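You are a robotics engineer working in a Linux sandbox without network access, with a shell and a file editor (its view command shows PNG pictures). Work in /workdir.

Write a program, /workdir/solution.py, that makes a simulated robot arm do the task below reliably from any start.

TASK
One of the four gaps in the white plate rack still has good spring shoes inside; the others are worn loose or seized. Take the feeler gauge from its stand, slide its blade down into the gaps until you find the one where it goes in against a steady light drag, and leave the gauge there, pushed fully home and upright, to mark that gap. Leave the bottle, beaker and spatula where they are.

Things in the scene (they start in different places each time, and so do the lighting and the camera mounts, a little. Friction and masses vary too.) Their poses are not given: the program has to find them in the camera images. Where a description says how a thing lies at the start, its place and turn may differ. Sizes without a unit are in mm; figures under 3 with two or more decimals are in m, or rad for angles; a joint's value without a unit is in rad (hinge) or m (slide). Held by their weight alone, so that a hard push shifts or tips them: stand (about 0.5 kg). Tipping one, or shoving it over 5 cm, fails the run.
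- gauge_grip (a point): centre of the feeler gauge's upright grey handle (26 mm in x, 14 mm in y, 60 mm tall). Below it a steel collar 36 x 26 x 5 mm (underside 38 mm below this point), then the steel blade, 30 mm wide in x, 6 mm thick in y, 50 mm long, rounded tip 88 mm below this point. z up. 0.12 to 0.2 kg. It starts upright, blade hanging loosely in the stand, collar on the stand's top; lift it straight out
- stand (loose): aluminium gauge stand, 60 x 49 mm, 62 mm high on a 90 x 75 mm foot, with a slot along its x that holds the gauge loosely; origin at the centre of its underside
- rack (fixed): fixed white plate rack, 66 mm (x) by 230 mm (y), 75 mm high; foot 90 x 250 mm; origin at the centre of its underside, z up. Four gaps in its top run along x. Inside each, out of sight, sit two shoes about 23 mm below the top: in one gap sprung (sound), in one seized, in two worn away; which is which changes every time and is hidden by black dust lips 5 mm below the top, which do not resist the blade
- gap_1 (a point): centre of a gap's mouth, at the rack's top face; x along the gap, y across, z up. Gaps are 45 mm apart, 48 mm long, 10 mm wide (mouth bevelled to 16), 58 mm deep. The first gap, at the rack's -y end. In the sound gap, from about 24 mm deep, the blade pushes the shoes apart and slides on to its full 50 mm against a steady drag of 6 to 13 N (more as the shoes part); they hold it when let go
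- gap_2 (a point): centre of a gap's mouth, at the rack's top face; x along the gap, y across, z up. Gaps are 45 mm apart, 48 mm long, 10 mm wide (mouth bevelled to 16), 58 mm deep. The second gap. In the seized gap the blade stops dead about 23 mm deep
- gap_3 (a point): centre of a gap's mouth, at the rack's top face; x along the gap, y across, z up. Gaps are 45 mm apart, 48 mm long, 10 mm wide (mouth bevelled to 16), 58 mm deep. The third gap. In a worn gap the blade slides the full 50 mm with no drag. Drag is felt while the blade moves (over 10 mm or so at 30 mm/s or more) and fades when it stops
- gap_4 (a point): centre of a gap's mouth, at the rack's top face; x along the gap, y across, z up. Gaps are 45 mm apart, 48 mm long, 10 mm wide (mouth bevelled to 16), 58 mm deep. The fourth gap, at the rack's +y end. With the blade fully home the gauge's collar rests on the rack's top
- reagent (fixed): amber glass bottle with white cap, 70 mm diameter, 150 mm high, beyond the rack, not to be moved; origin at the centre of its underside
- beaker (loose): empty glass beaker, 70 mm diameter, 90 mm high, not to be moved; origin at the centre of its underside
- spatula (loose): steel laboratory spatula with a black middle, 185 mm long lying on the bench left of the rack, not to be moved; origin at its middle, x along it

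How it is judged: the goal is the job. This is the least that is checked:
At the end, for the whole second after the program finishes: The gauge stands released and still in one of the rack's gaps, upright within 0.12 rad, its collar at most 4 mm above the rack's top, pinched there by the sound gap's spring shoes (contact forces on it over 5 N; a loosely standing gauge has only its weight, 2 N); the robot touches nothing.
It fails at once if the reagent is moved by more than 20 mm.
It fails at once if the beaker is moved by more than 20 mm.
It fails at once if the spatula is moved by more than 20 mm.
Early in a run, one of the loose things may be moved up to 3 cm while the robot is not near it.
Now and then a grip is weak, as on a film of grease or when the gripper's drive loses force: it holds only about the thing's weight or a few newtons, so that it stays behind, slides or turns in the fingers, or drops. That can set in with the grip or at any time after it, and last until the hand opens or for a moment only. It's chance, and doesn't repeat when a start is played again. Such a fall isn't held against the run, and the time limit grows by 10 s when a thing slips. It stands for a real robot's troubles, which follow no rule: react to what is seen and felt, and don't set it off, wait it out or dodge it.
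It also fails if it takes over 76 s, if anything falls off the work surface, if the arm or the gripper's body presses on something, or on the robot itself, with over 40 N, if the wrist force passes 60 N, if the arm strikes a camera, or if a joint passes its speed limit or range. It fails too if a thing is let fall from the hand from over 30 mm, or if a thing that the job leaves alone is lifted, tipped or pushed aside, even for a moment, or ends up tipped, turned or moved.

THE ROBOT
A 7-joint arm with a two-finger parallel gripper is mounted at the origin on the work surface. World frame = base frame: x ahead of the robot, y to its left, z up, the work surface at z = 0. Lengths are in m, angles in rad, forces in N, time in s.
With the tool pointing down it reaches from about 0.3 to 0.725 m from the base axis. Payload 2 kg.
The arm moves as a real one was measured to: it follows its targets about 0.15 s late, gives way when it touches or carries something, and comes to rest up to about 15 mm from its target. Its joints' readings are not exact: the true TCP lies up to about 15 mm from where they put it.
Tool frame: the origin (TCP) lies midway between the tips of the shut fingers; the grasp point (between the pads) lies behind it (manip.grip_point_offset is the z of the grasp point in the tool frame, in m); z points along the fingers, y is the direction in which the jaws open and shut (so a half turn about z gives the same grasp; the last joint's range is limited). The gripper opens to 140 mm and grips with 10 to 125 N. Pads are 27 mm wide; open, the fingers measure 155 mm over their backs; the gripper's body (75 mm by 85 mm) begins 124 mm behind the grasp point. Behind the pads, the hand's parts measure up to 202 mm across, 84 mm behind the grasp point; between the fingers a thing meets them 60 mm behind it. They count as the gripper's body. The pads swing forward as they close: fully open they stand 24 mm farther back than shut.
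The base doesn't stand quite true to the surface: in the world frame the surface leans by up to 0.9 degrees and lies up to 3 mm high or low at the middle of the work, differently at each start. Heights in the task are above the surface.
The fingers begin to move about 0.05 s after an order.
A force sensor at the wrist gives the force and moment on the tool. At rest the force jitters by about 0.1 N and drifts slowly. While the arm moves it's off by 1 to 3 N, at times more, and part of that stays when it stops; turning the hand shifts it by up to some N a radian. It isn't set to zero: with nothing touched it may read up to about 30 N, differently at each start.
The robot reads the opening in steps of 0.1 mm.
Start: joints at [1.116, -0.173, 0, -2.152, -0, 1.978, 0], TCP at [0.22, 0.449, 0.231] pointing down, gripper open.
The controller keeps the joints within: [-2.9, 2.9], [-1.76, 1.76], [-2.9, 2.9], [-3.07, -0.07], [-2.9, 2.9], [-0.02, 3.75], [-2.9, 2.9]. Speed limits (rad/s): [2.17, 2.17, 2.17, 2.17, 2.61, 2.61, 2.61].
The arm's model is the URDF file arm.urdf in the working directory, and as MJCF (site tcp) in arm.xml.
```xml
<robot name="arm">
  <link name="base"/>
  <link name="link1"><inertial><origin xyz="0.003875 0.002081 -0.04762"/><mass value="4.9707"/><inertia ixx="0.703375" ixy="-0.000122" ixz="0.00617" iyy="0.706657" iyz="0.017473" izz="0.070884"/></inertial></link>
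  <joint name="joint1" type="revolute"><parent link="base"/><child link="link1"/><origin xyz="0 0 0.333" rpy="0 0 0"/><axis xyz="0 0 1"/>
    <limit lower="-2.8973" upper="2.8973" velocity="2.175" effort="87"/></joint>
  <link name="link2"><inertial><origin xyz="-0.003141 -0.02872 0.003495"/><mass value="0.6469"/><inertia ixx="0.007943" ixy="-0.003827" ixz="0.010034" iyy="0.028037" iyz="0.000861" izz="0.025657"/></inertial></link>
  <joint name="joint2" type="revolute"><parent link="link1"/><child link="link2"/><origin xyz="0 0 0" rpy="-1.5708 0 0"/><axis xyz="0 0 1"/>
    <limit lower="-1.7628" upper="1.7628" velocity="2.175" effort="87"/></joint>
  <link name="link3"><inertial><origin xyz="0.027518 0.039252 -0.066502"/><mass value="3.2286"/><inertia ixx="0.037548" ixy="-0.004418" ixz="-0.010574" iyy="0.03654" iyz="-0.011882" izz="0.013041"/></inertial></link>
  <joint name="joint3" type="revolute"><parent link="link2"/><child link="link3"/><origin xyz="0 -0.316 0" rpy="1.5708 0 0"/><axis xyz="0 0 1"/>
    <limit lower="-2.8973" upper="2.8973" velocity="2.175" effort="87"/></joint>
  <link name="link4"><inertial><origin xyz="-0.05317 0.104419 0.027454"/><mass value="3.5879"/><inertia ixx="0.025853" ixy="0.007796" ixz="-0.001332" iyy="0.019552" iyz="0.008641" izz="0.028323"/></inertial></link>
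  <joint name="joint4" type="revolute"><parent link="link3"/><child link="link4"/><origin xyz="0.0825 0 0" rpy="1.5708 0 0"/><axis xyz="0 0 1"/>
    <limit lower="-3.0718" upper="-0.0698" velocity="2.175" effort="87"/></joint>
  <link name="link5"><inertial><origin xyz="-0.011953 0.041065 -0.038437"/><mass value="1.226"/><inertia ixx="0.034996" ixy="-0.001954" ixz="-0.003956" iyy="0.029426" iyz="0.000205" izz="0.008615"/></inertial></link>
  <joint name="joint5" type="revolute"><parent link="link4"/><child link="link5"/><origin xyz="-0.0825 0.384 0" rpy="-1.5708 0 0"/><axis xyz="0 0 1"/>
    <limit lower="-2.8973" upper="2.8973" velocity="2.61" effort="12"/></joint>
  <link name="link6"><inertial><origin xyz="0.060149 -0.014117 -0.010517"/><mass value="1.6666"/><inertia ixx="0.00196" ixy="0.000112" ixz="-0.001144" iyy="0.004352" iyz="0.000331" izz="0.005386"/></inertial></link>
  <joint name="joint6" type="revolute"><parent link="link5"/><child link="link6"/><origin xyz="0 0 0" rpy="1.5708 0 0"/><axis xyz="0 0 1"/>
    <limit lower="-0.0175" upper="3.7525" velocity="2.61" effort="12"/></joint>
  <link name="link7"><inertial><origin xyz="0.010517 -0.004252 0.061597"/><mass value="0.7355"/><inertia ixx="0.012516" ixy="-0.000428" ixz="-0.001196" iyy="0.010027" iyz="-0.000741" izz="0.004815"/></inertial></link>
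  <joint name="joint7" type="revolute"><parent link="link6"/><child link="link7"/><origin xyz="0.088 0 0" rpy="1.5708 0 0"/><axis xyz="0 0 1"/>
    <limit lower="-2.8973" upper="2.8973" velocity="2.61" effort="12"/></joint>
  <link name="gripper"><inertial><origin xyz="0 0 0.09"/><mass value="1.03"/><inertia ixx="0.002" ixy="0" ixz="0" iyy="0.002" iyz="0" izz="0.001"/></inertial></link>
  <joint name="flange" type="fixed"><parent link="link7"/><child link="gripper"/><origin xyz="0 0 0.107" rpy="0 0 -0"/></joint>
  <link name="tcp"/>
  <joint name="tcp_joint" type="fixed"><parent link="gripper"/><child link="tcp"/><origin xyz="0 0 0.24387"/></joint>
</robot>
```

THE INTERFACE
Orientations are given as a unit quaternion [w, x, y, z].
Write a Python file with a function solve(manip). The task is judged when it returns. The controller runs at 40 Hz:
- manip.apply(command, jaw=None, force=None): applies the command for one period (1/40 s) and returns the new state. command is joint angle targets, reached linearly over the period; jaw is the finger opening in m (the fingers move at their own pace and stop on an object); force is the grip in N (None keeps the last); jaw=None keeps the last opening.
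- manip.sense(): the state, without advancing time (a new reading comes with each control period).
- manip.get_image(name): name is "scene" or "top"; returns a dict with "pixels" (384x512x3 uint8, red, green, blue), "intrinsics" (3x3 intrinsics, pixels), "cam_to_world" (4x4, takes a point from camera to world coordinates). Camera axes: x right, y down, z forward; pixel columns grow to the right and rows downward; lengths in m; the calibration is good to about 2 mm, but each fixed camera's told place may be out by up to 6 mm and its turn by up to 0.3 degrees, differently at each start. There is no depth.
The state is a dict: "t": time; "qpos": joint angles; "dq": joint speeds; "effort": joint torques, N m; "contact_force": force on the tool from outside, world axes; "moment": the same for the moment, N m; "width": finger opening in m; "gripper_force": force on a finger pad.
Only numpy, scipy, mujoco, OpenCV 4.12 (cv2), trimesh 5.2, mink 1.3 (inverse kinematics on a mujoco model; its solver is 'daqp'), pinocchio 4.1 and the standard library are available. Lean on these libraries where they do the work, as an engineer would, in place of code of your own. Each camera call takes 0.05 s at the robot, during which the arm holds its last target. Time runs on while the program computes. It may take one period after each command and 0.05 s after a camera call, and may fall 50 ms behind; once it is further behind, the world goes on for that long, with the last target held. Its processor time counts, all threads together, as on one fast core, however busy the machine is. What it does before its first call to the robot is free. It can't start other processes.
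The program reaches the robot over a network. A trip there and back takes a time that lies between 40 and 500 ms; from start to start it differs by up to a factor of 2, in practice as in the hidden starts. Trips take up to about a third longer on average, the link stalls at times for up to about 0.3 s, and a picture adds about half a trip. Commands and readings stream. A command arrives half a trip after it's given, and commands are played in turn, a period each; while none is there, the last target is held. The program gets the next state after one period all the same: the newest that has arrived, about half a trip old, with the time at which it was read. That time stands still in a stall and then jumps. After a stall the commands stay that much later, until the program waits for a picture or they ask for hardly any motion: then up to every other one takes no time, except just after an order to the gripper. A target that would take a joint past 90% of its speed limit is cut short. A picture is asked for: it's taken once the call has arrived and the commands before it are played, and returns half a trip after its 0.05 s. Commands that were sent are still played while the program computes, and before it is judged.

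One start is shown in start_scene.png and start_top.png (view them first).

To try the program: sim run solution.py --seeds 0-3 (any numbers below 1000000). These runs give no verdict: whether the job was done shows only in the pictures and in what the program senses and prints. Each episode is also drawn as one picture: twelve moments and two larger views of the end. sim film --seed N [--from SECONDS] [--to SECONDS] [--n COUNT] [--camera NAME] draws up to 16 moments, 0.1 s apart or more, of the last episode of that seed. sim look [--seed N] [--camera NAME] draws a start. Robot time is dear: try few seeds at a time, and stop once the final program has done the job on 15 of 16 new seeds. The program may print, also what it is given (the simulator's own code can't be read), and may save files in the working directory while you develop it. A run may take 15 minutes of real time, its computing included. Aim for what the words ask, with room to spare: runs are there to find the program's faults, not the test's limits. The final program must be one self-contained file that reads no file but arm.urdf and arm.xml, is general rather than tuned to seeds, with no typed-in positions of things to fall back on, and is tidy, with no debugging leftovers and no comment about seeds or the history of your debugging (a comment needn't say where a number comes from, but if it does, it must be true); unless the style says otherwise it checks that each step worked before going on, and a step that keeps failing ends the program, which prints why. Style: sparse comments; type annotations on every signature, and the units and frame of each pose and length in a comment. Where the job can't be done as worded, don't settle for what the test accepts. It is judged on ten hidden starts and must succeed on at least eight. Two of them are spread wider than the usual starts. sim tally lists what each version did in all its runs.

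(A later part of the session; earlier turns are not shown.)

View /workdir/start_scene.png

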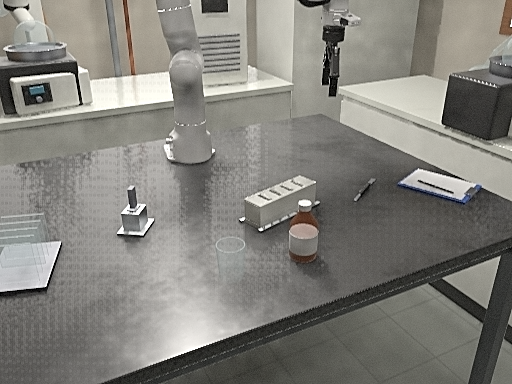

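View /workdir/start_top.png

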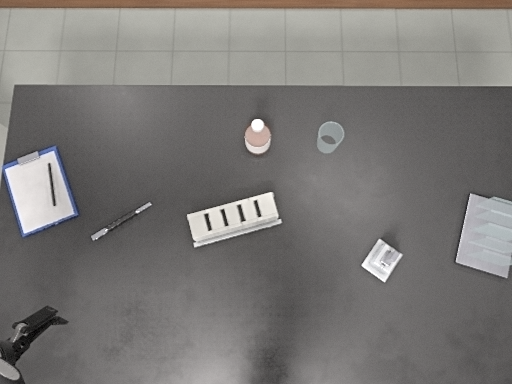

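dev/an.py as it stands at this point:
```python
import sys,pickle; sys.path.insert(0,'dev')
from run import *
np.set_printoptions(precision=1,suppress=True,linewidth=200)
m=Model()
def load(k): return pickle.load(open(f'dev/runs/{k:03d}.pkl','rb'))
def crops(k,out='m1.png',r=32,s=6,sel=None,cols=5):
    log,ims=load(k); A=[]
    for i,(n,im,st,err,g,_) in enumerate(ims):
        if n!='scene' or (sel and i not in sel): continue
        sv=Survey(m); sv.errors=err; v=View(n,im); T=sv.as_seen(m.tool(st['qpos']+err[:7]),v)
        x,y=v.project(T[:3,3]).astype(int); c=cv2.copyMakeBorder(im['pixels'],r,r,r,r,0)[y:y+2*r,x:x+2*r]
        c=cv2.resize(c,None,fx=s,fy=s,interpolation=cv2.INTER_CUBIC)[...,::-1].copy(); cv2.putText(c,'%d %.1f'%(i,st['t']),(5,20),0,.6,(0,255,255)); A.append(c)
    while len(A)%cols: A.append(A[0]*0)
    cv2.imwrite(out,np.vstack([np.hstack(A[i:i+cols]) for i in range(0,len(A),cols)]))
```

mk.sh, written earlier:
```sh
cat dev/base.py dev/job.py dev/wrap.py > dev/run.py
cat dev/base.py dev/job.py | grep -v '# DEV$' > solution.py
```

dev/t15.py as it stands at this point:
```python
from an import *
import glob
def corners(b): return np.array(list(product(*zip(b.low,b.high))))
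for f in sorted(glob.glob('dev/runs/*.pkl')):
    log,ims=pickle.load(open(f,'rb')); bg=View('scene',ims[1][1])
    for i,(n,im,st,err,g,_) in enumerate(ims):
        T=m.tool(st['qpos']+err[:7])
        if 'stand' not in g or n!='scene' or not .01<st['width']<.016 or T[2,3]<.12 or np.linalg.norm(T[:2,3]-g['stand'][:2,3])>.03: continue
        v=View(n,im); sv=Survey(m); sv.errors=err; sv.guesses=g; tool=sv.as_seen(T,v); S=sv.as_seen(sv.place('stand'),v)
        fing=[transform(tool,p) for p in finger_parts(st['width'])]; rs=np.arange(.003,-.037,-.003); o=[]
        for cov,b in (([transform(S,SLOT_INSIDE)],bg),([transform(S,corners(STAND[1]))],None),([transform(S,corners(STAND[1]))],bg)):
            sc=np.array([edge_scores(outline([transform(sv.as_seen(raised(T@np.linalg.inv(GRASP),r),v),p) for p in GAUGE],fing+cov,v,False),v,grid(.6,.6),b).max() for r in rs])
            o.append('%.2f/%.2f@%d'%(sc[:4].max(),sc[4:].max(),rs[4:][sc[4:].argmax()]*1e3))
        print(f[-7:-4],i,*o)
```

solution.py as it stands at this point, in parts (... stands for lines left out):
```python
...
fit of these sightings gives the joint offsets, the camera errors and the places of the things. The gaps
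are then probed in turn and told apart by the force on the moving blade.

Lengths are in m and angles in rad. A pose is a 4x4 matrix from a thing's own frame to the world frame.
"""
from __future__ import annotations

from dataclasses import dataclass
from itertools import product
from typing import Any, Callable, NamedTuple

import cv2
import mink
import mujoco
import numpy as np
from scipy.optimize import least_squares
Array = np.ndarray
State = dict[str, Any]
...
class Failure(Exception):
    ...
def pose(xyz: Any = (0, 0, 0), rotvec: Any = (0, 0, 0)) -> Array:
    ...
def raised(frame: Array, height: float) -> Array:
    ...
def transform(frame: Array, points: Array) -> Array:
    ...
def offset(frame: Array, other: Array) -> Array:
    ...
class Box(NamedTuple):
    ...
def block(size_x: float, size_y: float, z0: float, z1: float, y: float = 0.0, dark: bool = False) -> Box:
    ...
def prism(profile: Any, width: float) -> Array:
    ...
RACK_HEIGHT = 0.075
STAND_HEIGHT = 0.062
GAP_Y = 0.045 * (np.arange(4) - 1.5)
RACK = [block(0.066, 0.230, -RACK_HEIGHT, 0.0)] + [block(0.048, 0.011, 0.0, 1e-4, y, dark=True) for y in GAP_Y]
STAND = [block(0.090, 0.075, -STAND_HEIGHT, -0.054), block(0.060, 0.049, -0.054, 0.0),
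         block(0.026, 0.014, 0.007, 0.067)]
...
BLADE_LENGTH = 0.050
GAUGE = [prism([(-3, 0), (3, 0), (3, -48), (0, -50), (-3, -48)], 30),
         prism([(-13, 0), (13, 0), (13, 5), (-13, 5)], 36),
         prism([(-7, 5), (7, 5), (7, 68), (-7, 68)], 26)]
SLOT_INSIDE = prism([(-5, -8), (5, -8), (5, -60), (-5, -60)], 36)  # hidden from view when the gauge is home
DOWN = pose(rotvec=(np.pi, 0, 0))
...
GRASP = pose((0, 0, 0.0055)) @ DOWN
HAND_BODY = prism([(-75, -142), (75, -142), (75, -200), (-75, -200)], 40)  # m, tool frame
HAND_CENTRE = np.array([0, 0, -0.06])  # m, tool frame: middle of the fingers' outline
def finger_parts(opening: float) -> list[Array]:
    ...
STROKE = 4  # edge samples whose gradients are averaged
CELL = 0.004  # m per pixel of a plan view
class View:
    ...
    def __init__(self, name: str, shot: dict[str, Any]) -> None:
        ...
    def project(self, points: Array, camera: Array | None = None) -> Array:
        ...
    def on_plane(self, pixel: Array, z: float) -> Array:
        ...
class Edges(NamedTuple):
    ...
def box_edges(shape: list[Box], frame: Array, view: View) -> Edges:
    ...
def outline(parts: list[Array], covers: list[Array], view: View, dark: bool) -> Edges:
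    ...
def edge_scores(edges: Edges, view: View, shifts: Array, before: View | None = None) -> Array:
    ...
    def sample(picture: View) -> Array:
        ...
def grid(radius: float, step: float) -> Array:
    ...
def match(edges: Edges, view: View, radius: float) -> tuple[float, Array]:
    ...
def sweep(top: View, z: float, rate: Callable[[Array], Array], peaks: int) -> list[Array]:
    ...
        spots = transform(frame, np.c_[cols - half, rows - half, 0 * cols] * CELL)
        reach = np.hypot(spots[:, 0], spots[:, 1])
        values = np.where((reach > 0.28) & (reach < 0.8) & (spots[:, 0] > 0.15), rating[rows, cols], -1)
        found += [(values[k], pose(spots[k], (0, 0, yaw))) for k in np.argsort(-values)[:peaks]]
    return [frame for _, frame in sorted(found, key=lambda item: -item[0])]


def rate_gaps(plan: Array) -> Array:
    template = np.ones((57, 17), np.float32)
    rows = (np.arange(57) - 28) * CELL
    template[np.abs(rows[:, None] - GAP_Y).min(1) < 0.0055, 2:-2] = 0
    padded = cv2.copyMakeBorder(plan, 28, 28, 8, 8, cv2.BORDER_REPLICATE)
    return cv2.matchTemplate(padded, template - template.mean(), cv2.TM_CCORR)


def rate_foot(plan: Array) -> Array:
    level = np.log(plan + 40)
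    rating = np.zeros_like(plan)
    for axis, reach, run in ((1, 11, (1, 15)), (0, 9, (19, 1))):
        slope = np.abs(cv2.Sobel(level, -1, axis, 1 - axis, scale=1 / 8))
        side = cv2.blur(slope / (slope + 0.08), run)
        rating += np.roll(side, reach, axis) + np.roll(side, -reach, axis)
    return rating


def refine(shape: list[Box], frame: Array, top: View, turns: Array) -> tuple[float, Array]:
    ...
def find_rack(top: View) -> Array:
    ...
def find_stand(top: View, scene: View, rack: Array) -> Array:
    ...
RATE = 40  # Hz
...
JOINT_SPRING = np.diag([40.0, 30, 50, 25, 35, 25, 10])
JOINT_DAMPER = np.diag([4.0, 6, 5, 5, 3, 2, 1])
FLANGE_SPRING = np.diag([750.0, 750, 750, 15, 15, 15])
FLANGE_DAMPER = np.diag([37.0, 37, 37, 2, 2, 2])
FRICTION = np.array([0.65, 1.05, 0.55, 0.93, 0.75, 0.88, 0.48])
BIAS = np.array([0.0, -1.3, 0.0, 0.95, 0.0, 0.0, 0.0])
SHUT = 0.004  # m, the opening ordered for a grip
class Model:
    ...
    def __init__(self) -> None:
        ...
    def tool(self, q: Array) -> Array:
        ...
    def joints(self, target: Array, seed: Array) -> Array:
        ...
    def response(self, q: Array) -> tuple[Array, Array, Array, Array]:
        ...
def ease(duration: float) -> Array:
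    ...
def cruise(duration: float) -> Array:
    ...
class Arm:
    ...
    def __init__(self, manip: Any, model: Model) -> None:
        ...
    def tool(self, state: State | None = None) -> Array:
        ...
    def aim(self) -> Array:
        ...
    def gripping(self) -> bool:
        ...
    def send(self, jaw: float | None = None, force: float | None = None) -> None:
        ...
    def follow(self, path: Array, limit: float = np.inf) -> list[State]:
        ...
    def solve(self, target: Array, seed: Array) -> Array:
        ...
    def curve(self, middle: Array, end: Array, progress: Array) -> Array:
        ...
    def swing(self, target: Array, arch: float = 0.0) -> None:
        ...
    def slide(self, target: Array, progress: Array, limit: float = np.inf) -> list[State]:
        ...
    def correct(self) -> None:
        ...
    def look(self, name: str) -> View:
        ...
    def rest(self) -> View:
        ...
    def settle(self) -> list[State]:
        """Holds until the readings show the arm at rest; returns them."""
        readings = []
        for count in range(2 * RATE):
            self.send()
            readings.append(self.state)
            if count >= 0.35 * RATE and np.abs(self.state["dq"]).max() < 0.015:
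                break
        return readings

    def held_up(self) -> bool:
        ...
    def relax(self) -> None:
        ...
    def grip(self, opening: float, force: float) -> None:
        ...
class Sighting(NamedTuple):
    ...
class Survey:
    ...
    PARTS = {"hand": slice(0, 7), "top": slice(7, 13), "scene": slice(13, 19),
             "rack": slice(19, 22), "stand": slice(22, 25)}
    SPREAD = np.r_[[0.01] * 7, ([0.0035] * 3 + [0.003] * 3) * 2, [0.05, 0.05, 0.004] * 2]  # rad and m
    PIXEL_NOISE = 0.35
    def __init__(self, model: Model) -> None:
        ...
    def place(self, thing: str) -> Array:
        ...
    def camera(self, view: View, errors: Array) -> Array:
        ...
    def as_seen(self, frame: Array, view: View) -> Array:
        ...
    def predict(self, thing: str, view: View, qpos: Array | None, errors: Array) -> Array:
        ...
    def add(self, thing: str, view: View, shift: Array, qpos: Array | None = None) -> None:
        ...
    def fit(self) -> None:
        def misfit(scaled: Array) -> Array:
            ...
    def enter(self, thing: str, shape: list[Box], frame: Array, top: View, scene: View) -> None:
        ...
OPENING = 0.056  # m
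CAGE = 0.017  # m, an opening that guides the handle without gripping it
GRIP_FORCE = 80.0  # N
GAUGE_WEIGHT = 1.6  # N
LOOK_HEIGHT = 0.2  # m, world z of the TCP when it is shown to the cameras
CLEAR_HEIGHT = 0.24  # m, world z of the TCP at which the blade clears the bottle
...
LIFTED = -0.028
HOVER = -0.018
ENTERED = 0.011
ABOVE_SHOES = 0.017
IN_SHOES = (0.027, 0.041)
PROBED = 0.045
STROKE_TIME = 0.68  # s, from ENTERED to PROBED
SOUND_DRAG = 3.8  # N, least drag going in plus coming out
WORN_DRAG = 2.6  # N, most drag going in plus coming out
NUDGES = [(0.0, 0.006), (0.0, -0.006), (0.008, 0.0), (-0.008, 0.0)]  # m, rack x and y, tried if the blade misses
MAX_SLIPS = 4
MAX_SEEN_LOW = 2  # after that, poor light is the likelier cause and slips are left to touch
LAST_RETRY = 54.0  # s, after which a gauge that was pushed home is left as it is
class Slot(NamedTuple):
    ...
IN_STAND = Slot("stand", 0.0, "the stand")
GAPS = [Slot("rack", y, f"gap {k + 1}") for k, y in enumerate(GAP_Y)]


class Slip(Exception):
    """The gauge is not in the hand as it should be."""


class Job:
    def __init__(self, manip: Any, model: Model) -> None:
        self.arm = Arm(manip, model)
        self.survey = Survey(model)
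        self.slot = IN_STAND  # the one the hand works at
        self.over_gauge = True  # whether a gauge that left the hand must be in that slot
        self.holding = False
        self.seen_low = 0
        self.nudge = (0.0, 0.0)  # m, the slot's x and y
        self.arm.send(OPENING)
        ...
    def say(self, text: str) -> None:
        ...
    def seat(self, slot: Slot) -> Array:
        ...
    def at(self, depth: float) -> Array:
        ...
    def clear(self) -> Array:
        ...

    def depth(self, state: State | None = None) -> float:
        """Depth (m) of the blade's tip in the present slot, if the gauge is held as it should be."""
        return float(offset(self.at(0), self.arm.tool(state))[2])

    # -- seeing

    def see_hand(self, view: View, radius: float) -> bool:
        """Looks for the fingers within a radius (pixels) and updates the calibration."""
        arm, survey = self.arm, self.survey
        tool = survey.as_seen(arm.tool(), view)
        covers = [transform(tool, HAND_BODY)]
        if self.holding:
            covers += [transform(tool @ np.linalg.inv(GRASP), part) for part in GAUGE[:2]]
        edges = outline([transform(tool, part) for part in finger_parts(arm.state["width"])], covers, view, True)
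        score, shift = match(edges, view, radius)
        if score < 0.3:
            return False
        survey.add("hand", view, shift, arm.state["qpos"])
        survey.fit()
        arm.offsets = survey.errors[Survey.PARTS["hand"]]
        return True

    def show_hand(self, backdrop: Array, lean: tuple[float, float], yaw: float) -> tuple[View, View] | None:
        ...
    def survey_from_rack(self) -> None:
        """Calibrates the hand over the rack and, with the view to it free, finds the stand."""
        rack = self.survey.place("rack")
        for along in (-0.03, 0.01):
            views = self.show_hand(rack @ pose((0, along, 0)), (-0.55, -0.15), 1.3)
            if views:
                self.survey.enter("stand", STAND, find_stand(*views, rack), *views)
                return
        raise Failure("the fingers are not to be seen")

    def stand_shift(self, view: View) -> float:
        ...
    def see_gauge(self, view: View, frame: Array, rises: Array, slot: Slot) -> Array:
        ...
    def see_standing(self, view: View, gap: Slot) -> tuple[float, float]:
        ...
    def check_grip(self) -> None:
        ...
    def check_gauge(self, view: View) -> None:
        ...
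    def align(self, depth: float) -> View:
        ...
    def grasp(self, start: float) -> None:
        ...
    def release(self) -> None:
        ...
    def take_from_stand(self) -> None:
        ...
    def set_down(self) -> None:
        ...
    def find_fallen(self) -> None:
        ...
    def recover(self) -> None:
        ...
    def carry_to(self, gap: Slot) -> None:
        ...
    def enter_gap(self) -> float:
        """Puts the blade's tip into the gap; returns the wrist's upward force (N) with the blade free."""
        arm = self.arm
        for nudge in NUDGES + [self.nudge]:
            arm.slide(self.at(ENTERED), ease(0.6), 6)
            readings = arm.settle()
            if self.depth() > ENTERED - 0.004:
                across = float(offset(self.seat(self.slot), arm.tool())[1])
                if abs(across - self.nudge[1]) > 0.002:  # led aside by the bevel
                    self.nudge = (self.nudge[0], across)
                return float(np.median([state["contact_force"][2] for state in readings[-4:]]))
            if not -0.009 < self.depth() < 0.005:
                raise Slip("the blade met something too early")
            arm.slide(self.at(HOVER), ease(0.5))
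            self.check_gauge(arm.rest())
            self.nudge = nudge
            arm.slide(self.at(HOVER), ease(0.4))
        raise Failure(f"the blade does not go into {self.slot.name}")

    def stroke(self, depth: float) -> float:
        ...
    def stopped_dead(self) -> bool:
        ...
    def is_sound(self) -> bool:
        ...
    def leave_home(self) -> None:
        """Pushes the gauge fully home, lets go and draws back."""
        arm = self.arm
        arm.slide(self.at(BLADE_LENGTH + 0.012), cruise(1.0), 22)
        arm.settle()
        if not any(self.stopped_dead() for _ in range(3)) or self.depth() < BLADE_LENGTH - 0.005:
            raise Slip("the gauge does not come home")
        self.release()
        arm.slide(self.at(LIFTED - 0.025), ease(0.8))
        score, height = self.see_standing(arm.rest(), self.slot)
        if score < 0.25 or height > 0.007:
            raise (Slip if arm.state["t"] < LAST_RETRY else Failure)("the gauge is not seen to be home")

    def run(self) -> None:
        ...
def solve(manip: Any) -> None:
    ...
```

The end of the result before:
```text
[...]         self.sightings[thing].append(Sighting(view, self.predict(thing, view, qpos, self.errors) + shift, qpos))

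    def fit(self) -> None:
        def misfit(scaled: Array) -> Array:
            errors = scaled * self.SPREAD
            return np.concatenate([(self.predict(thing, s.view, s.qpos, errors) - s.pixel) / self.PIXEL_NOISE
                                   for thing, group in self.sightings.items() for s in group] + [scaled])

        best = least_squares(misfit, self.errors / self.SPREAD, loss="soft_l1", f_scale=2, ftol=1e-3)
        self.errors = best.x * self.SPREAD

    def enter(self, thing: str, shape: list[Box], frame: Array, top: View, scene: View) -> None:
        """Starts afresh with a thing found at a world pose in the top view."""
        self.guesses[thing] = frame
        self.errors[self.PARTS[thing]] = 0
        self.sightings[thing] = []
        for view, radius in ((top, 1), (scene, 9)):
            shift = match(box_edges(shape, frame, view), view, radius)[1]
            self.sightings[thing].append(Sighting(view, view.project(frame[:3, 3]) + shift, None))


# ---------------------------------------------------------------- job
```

```bash
cd /workdir; python - <<'E'
j=open('dev/job.py').read()
def rep(a,b):
    global j
    assert a in j,a
    j=j.replace(a,b)
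rep('''        survey.fit()
        arm.offsets = survey.errors[Survey.PARTS["hand"]]
        return True
''','''        self.refit()
        return True
''')
rep('''    def see_hand(''','''    def refit(self) -> None:
        self.survey.fit()
        self.arm.offsets = self.survey.errors[Survey.PARTS["hand"]]

    def see_hand(''')
rep('''find_stand(*views, rack), *views)
''','''find_stand(*views, rack), *views)
                self.refit()
''')
rep('''        readings = []
        for count in range(2 * RATE):
            self.send()
            readings.append(self.state)
            if count >= 0.35 * RATE and np.abs(self.state["dq"]).max() < 0.015:
''','''        start, readings = self.state["t"], []
        for count in range(2 * RATE):
            self.send()
            readings.append(self.state)
            waited = min(count / RATE, self.state["t"] - start)  # the readings' clock stands still in a stall
            if waited >= 0.35 and np.abs(self.state["dq"]).max() < 0.015:
''')
rep('''        for nudge in NUDGES + [self.nudge]:''','''        for nudge in NUDGES + [(0.0, 0.0)]:''')
rep('''            raise (Slip if arm.state["t"] < LAST_RETRY else Failure)("the gauge is not seen to be home")''','''            reason = "the gauge is not seen to be home"
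            raise Slip(reason) if arm.state["t"] < LAST_RETRY else Failure(reason)''')
rep("class Job:\n",'class Job:\n    """The steps of the task, each checked before the next."""\n\n')
open('dev/job.py','w').write(j)
s=open('dev/base.py').read()
s=s.replace("from dataclasses import dataclass\n","")
s=s.replace("def rate_gaps(plan: Array) -> Array:\n",'def rate_gaps(plan: Array) -> Array:\n    """Likeness to the four dark gaps at each cell of a plan view."""\n')
s=s.replace("def rate_foot(plan: Array) -> Array:\n",'def rate_foot(plan: Array) -> Array:\n    """Likeness to the outline of the stand\'s foot at each cell of a plan view."""\n')
open('dev/base.py','w').write(s)
E
sh dev/mk.sh; python -m pyflakes solution.py
cat > dev/t16.py <<'E'
from an import *
import glob
for f in sorted(glob.glob('dev/runs/*.pkl'))[:17]:
    log,ims=pickle.load(open(f,'rb')); scene,top=View('scene',ims[2][1]),View('top',ims[3][1]); g=ims[-1][4]; rack=g['rack']
    feet=[F for F in sweep(top,.005,rate_foot,4) if np.any(np.abs(offset(rack,F)[:2])>(.07,.15))]
    ok=lambda F:np.linalg.norm(offset(g['stand'],F)[:2])<.012 and abs(F[:3,0]@g['stand'][:3,0])>.98
    tr=[refine(STAND,raised(F,.057),top,np.zeros(1)) for F in feet[:20]]; sc=[(a+match(box_edges(STAND,F,scene),scene,6)[0],ok(F)) for a,F in tr]
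    s0=find_stand(View('top',ims[0][1]),View('scene',ims[1][1]),rack)
    print(f[-7:-4],[i for i,F in enumerate(feet) if ok(F)][:3],'%.2f vs %.2f'%(max(a for a,b in sc if b),max(a for a,b in sc if not b)),'moved',offset(s0,g['stand'])[:2]*1e3)
E
python dev/t16.py
```

```text
000 [0, 1, 3] 1.24 vs 1.03 moved [ 0.6 -0.2]
001 [0, 1, 2] 1.42 vs 1.09 moved [-0. -0.]
002 [0, 1, 2] 1.53 vs 1.13 moved [ 0.7 -0.7]
003 [0, 1, 2] 1.28 vs 0.94 moved [-1.6 -0.2]
004 [0, 3] 1.32 vs 1.00 moved [-0.2  0.3]
005 [0, 1, 3] 1.33 vs 0.93 moved [ 0.3 -0. ]
006 [0, 3] 1.31 vs 0.94 moved [-0.5  0.4]
007 [0, 1, 2] 1.41 vs 1.06 moved [-0.3 -0.1]
008 [0, 1, 2] 1.27 vs 0.94 moved [-0.4  0.3]
009 [0, 1, 2] 1.53 vs 1.13 moved [0. 0.]
010 [0, 1, 2] 1.44 vs 1.05 moved [-0.4 -0.4]
011 [0, 1] 1.52 vs 1.20 moved [0. 0.]
012 [0, 1, 5] 1.27 vs 0.99 moved [ 1.7 -0.2]
013 [0, 1, 2] 1.33 vs 1.08 moved [-0.2  0.2]
014 [0, 1, 2] 1.26 vs 1.00 moved [ 0. -0.]
015 [0, 1, 2] 1.49 vs 1.06 moved [0. 0.]
016 [0, 1, 2] 1.33 vs 1.07 moved [-0.2  0.2]
```

```bash
cd /workdir; sim run solution.py --seeds 100-107 2>&1 | tee dev/f1.txt
```

```text
seed 100: ran (38.57 s, 0.6 s of it while the program computed)
  peaks (forces smoothed over 0.04 s; joint_speed as a share of its limit): {'wrist_N': 17.67, 'joint_speed': 0.64}
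  printed:
     20.2 s  gap 1 drags 0.2 N going in and -0.1 N coming out
     26.1 s  gap 2 drags 0.1 N going in and 0.1 N coming out
     32.1 s  gap 3 drags 3.3 N going in and 3.2 N coming out
     37.2 s  the gauge marks gap 3
seed 101: ran (35.71 s, 0.6 s of it while the program computed)
  peaks (forces smoothed over 0.04 s; joint_speed as a share of its limit): {'wrist_N': 30.13, 'joint_speed': 0.62}
  printed:
     18.0 s  gap 1 stops the blade at 22 mm
     23.8 s  gap 2 drags 0.6 N going in and 0.1 N coming out
     29.6 s  gap 3 drags 2.6 N going in and 3.1 N coming out
     34.3 s  the gauge marks gap 3
seed 102: ran (52.05 s, 0.63 s of it while the program computed)
  peaks (forces smoothed over 0.04 s; joint_speed as a share of its limit): {'wrist_N': 27.02, 'joint_speed': 0.63}
  printed:
     12.6 s  taking a fresh grip: the grip has lost its force
     28.4 s  gap 1 drags 0.3 N going in and 0.2 N coming out
     34.3 s  gap 2 drags 0.1 N going in and 0.1 N coming out
     39.7 s  gap 3 stops the blade at 25 mm
     45.7 s  gap 4 drags 2.9 N going in and 2.9 N coming out
     50.7 s  the gauge marks gap 4
seed 103: ran (43.61 s, 0.52 s of it while the program computed)
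  peaks (forces smoothed over 0.04 s; joint_speed as a share of its limit): {'wrist_N': 27.58, 'joint_speed': 0.6}
  printed:
     19.2 s  gap 1 drags -0.2 N going in and 0.6 N coming out
     24.8 s  gap 2 stops the blade at 24 mm
     30.9 s  gap 3 drags 0.6 N going in and -0.2 N coming out
     37.1 s  gap 4 drags 2.5 N going in and 3.1 N coming out
     42.2 s  the gauge marks gap 4
seed 104: ran (24.68 s, 0.54 s of it while the program computed)
  peaks (forces smoothed over 0.04 s; joint_speed as a share of its limit): {'wrist_N': 19.51, 'joint_speed': 0.57}
  printed:
     18.4 s  gap 1 drags 3.3 N going in and 4.0 N coming out
     23.3 s  the gauge marks gap 1
seed 105: ran (25.12 s, 0.45 s of it while the program computed)
  peaks (forces smoothed over 0.04 s; joint_speed as a share of its limit): {'wrist_N': 19.99, 'joint_speed': 0.64}
  printed:
     18.6 s  gap 1 drags 3.5 N going in and 3.4 N coming out
     23.7 s  the gauge marks gap 1
seed 106: ran (41.27 s, 0.48 s of it while the program computed)
  peaks (forces smoothed over 0.04 s; joint_speed as a share of its limit): {'wrist_N': 27.71, 'joint_speed': 0.58}
  printed:
     18.1 s  gap 1 drags 0.0 N going in and 0.1 N coming out
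     23.5 s  gap 2 stops the blade at 24 mm
     29.3 s  gap 3 drags -0.0 N going in and 0.2 N coming out
     35.1 s  gap 4 drags 3.2 N going in and 2.8 N coming out
     39.9 s  the gauge marks gap 4
seed 107: ran (36.75 s, 0.48 s of it while the program computed)
  peaks (forces smoothed over 0.04 s; joint_speed as a share of its limit): {'wrist_N': 21.9, 'joint_speed': 0.59}
  printed:
     18.2 s  gap 1 stops the blade at 21 mm
     24.3 s  gap 2 drags -0.4 N going in and 0.3 N coming out
     30.4 s  gap 3 drags 3.0 N going in and 2.2 N coming out
     35.4 s  the gauge marks gap 3
seed 100 drawn, picture: /workdir/pics/film_51_100.png
seed 101 drawn, picture: /workdir/pics/film_51_101.png
seed 102 drawn, picture: /workdir/pics/film_51_102.png
seed 103 drawn, picture: /workdir/pics/film_51_103.png
seed 104 drawn, picture: /workdir/pics/film_51_104.png
seed 105 drawn, picture: /workdir/pics/film_51_105.png
seed 106 drawn, picture: /workdir/pics/film_51_106.png
seed 107 drawn, picture: /workdir/pics/film_51_107.png
8 run
```

```bash
cd /workdir; sim run solution.py --seeds 108-115 2>&1 | tee dev/f2.txt; sim tally | tail -3
python - <<'E'
import cv2,numpy as np,glob
A=[]
for s in range(100,116):
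    f=sorted(glob.glob(f'pics/film_*_{s}.png'))[-1]; a=cv2.imread(f)[675:,600:]
    c=cv2.resize(a[130:350,110:470],None,fx=1.4,fy=1.4,interpolation=cv2.INTER_CUBIC); cv2.putText(c,str(s),(5,20),0,.7,(0,255,255),2); A.append(c)
cv2.imwrite('m1.png',np.vstack([np.hstack(A[i:i+4]) for i in range(0,16,4)]))
E
```

View /workdir/m1.png

```text
seed 108: ran (37.83 s, 0.53 s of it while the program computed)
  peaks (forces smoothed over 0.04 s; joint_speed as a share of its limit): {'wrist_N': 17.59, 'joint_speed': 0.61}
  printed:
     11.2 s  taking a fresh grip: the grip has lost its force
     25.6 s  gap 1 drags 0.4 N going in and -0.1 N coming out
     31.6 s  gap 2 drags 2.7 N going in and 3.3 N coming out
     36.4 s  the gauge marks gap 2
seed 109: ran (36.83 s, 0.63 s of it while the program computed)
  peaks (forces smoothed over 0.04 s; joint_speed as a share of its limit): {'wrist_N': 20.14, 'joint_speed': 0.6}
  printed:
     18.5 s  gap 1 drags 0.4 N going in and 0.2 N coming out
     24.6 s  gap 2 drags 0.2 N going in and -0.0 N coming out
     30.6 s  gap 3 drags 3.5 N going in and 3.4 N coming out
     35.4 s  the gauge marks gap 3
seed 110: ran (38.08 s, 0.53 s of it while the program computed)
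  peaks (forces smoothed over 0.04 s; joint_speed as a share of its limit): {'wrist_N': 19.61, 'joint_speed': 0.57}
  printed:
     19.1 s  gap 1 drags -0.1 N going in and -0.1 N coming out
     25.3 s  gap 2 drags -0.5 N going in and -0.0 N coming out
     31.6 s  gap 3 drags 3.0 N going in and 3.7 N coming out
     36.7 s  the gauge marks gap 3
seed 111: ran (30.31 s, 0.57 s of it while the program computed)
  peaks (forces smoothed over 0.04 s; joint_speed as a share of its limit): {'wrist_N': 21.83, 'joint_speed': 0.63}
  printed:
     17.9 s  gap 1 stops the blade at 23 mm
     23.9 s  gap 2 drags 2.5 N going in and 3.3 N coming out
     28.9 s  the gauge marks gap 2
seed 112: ran (29.98 s, 0.5 s of it while the program computed)
  peaks (forces smoothed over 0.04 s; joint_speed as a share of its limit): {'wrist_N': 17.58, 'joint_speed': 0.64}
  printed:
     18.0 s  gap 1 drags 0.0 N going in and 0.5 N coming out
     23.8 s  gap 2 drags 3.4 N going in and 3.4 N coming out
     28.6 s  the gauge marks gap 2
seed 113: ran (52.53 s, 0.63 s of it while the program computed)
  peaks (forces smoothed over 0.04 s; joint_speed as a share of its limit): {'wrist_N': 22.09, 'joint_speed': 0.51}
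  printed:
     12.7 s  taking a fresh grip: the grip has lost its force
     29.2 s  gap 1 drags -0.0 N going in and -0.1 N coming out
     34.4 s  gap 2 stops the blade at 23 mm
     40.4 s  gap 3 drags -0.0 N going in and 0.3 N coming out
     46.3 s  gap 4 drags 3.3 N going in and 3.5 N coming out
     51.1 s  the gauge marks gap 4
seed 114: ran (57.24 s, 0.6 s of it while the program computed)
  peaks (forces smoothed over 0.04 s; joint_speed as a share of its limit): {'wrist_N': 25.75, 'joint_speed': 0.6}
  printed:
     21.7 s  gap 1 stops the blade at 25 mm
     28.3 s  gap 2 drags 0.1 N going in and 0.6 N coming out
     29.6 s  taking a fresh grip: the gauge hangs 12 mm low
     44.5 s  gap 3 drags 0.3 N going in and -0.0 N coming out
     50.6 s  gap 4 drags 4.0 N going in and 3.9 N coming out
     55.8 s  the gauge marks gap 4
seed 115: ran (27.02 s, 0.48 s of it while the program computed)
  peaks (forces smoothed over 0.04 s; joint_speed as a share of its limit): {'wrist_N': 19.08, 'joint_speed': 0.62}
  printed:
     20.6 s  gap 1 drags 3.0 N going in and 3.0 N coming out
     25.6 s  the gauge marks gap 1
seed 108 drawn, picture: /workdir/pics/film_59_108.png
seed 109 drawn, picture: /workdir/pics/film_59_109.png
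seed 110 drawn, picture: /workdir/pics/film_59_110.png
seed 111 drawn, picture: /workdir/pics/film_59_111.png
seed 112 drawn, picture: /workdir/pics/film_59_112.png
seed 113 drawn, picture: /workdir/pics/film_59_113.png
seed 114 drawn, picture: /workdir/pics/film_59_114.png
seed 115 drawn, picture: /workdir/pics/film_59_115.png
8 run
version 14, dev/i1.py: 1 runs, on seeds 4; peak wrist force 22 N, highest fall 7 mm, largest shift of a thing to be left alone 0 mm
version 15, dev/i2.py: 1 runs, on seeds 13; peak wrist force 17 N, highest fall 8 mm, largest shift of a thing to be left alone 1 mm
version 16, solution.py as it stands: 16 runs, on seeds 100-115; peak wrist force 30 N, highest fall 0 mm, largest shift of a thing to be left alone 2 mm
```

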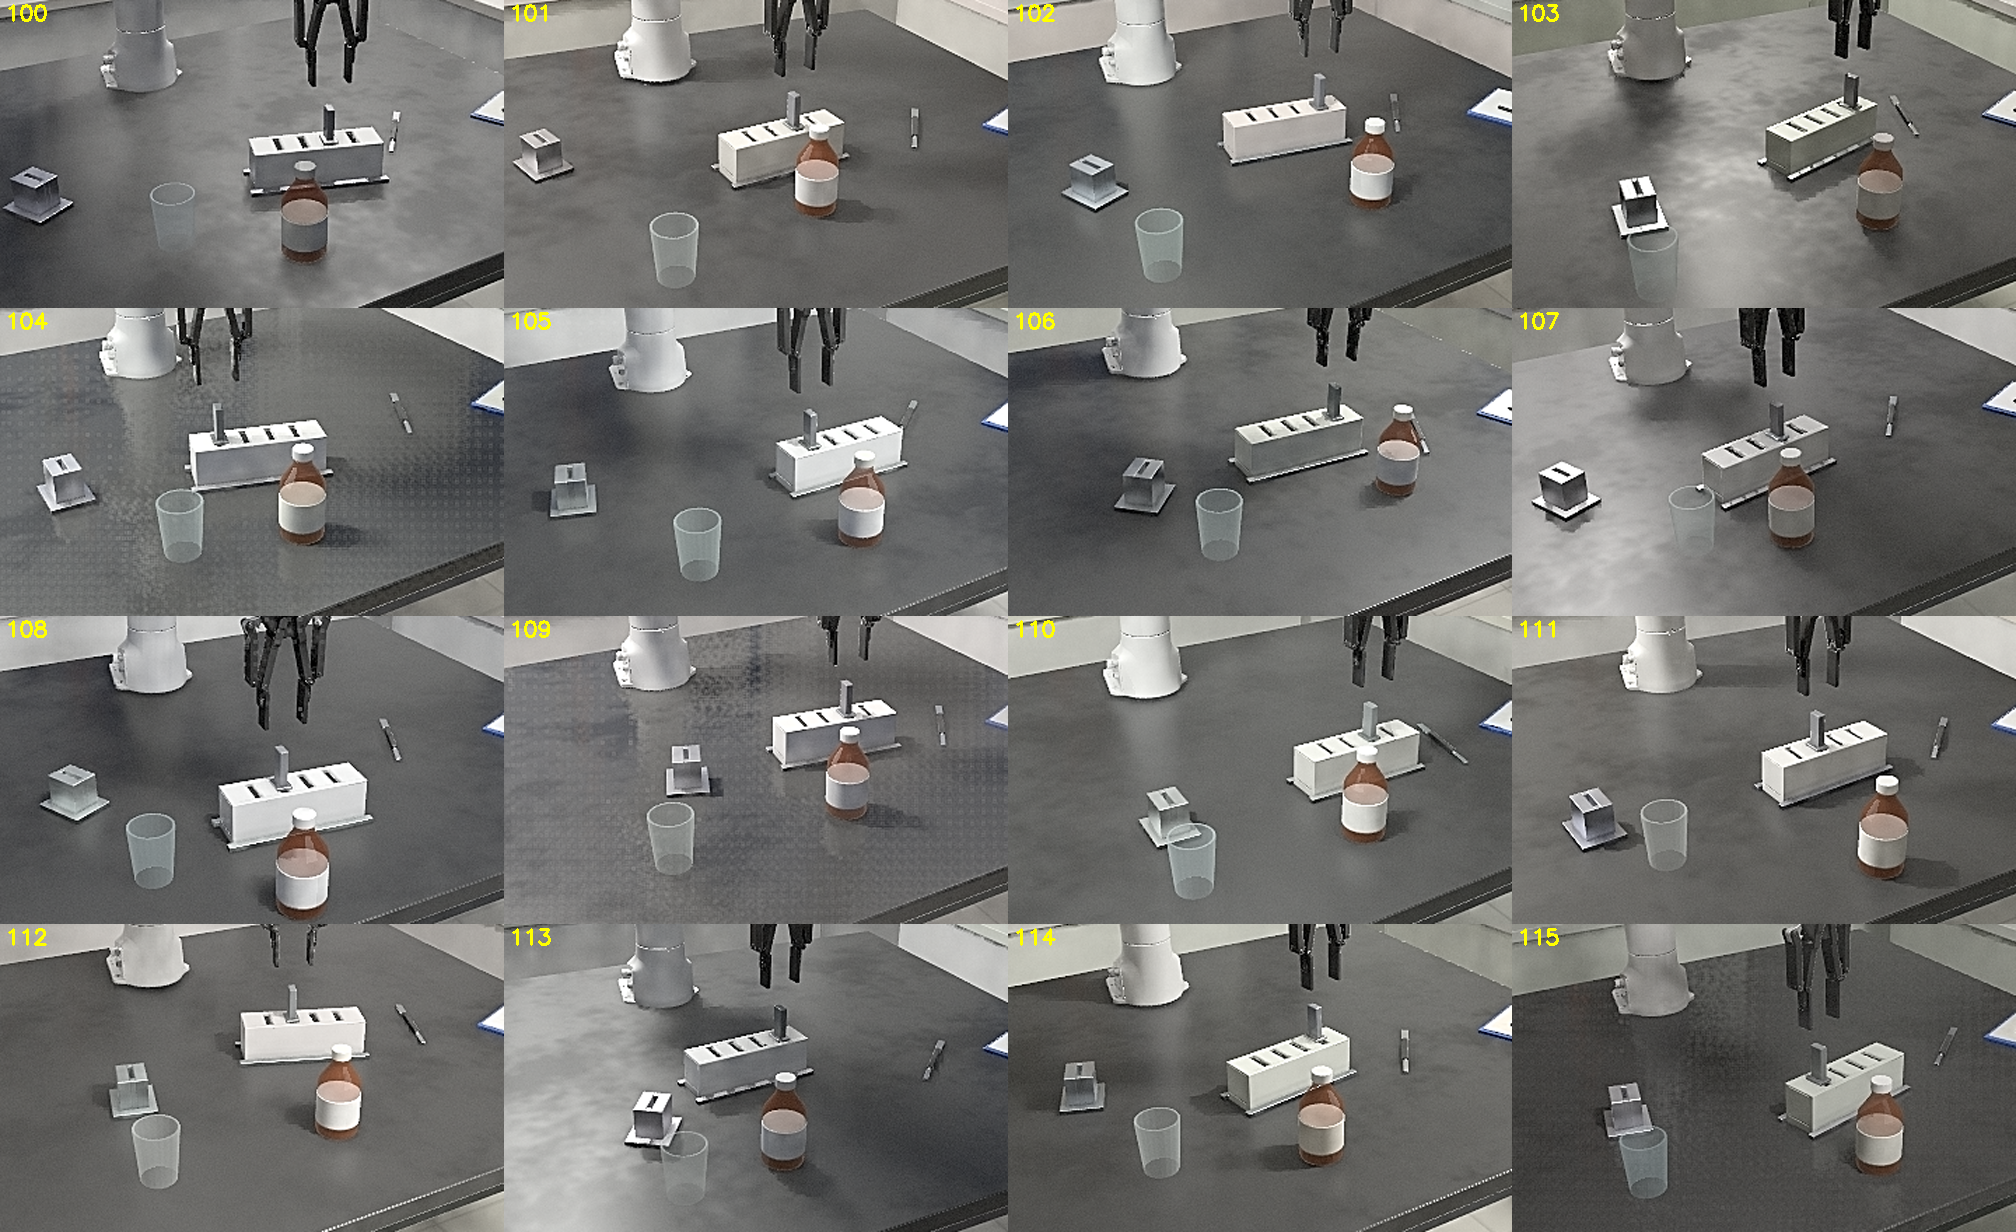

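```bash
cd /workdir; rm -f m1.png m2.png a.png b.png c.png; grep -n -i -E 'DEV|pickle|open\(|seed [0-9]' solution.py; python -m pyflakes solution.py; python - <<'E'
import ast
t=ast.parse(open('solution.py').read())
print([f.name for f in ast.walk(t) if isinstance(f,ast.FunctionDef) and (f.returns is None or any(a.annotation is None and a.arg!='self' for a in f.args.args))])
E
wc -l solution.py; sim tally | tail -1
```

```text
[]
934 solution.py
version 16, solution.py as it stands: 16 runs, on seeds 100-115; peak wrist force 30 N, highest fall 0 mm, largest shift of a thing to be left alone 2 mm
```

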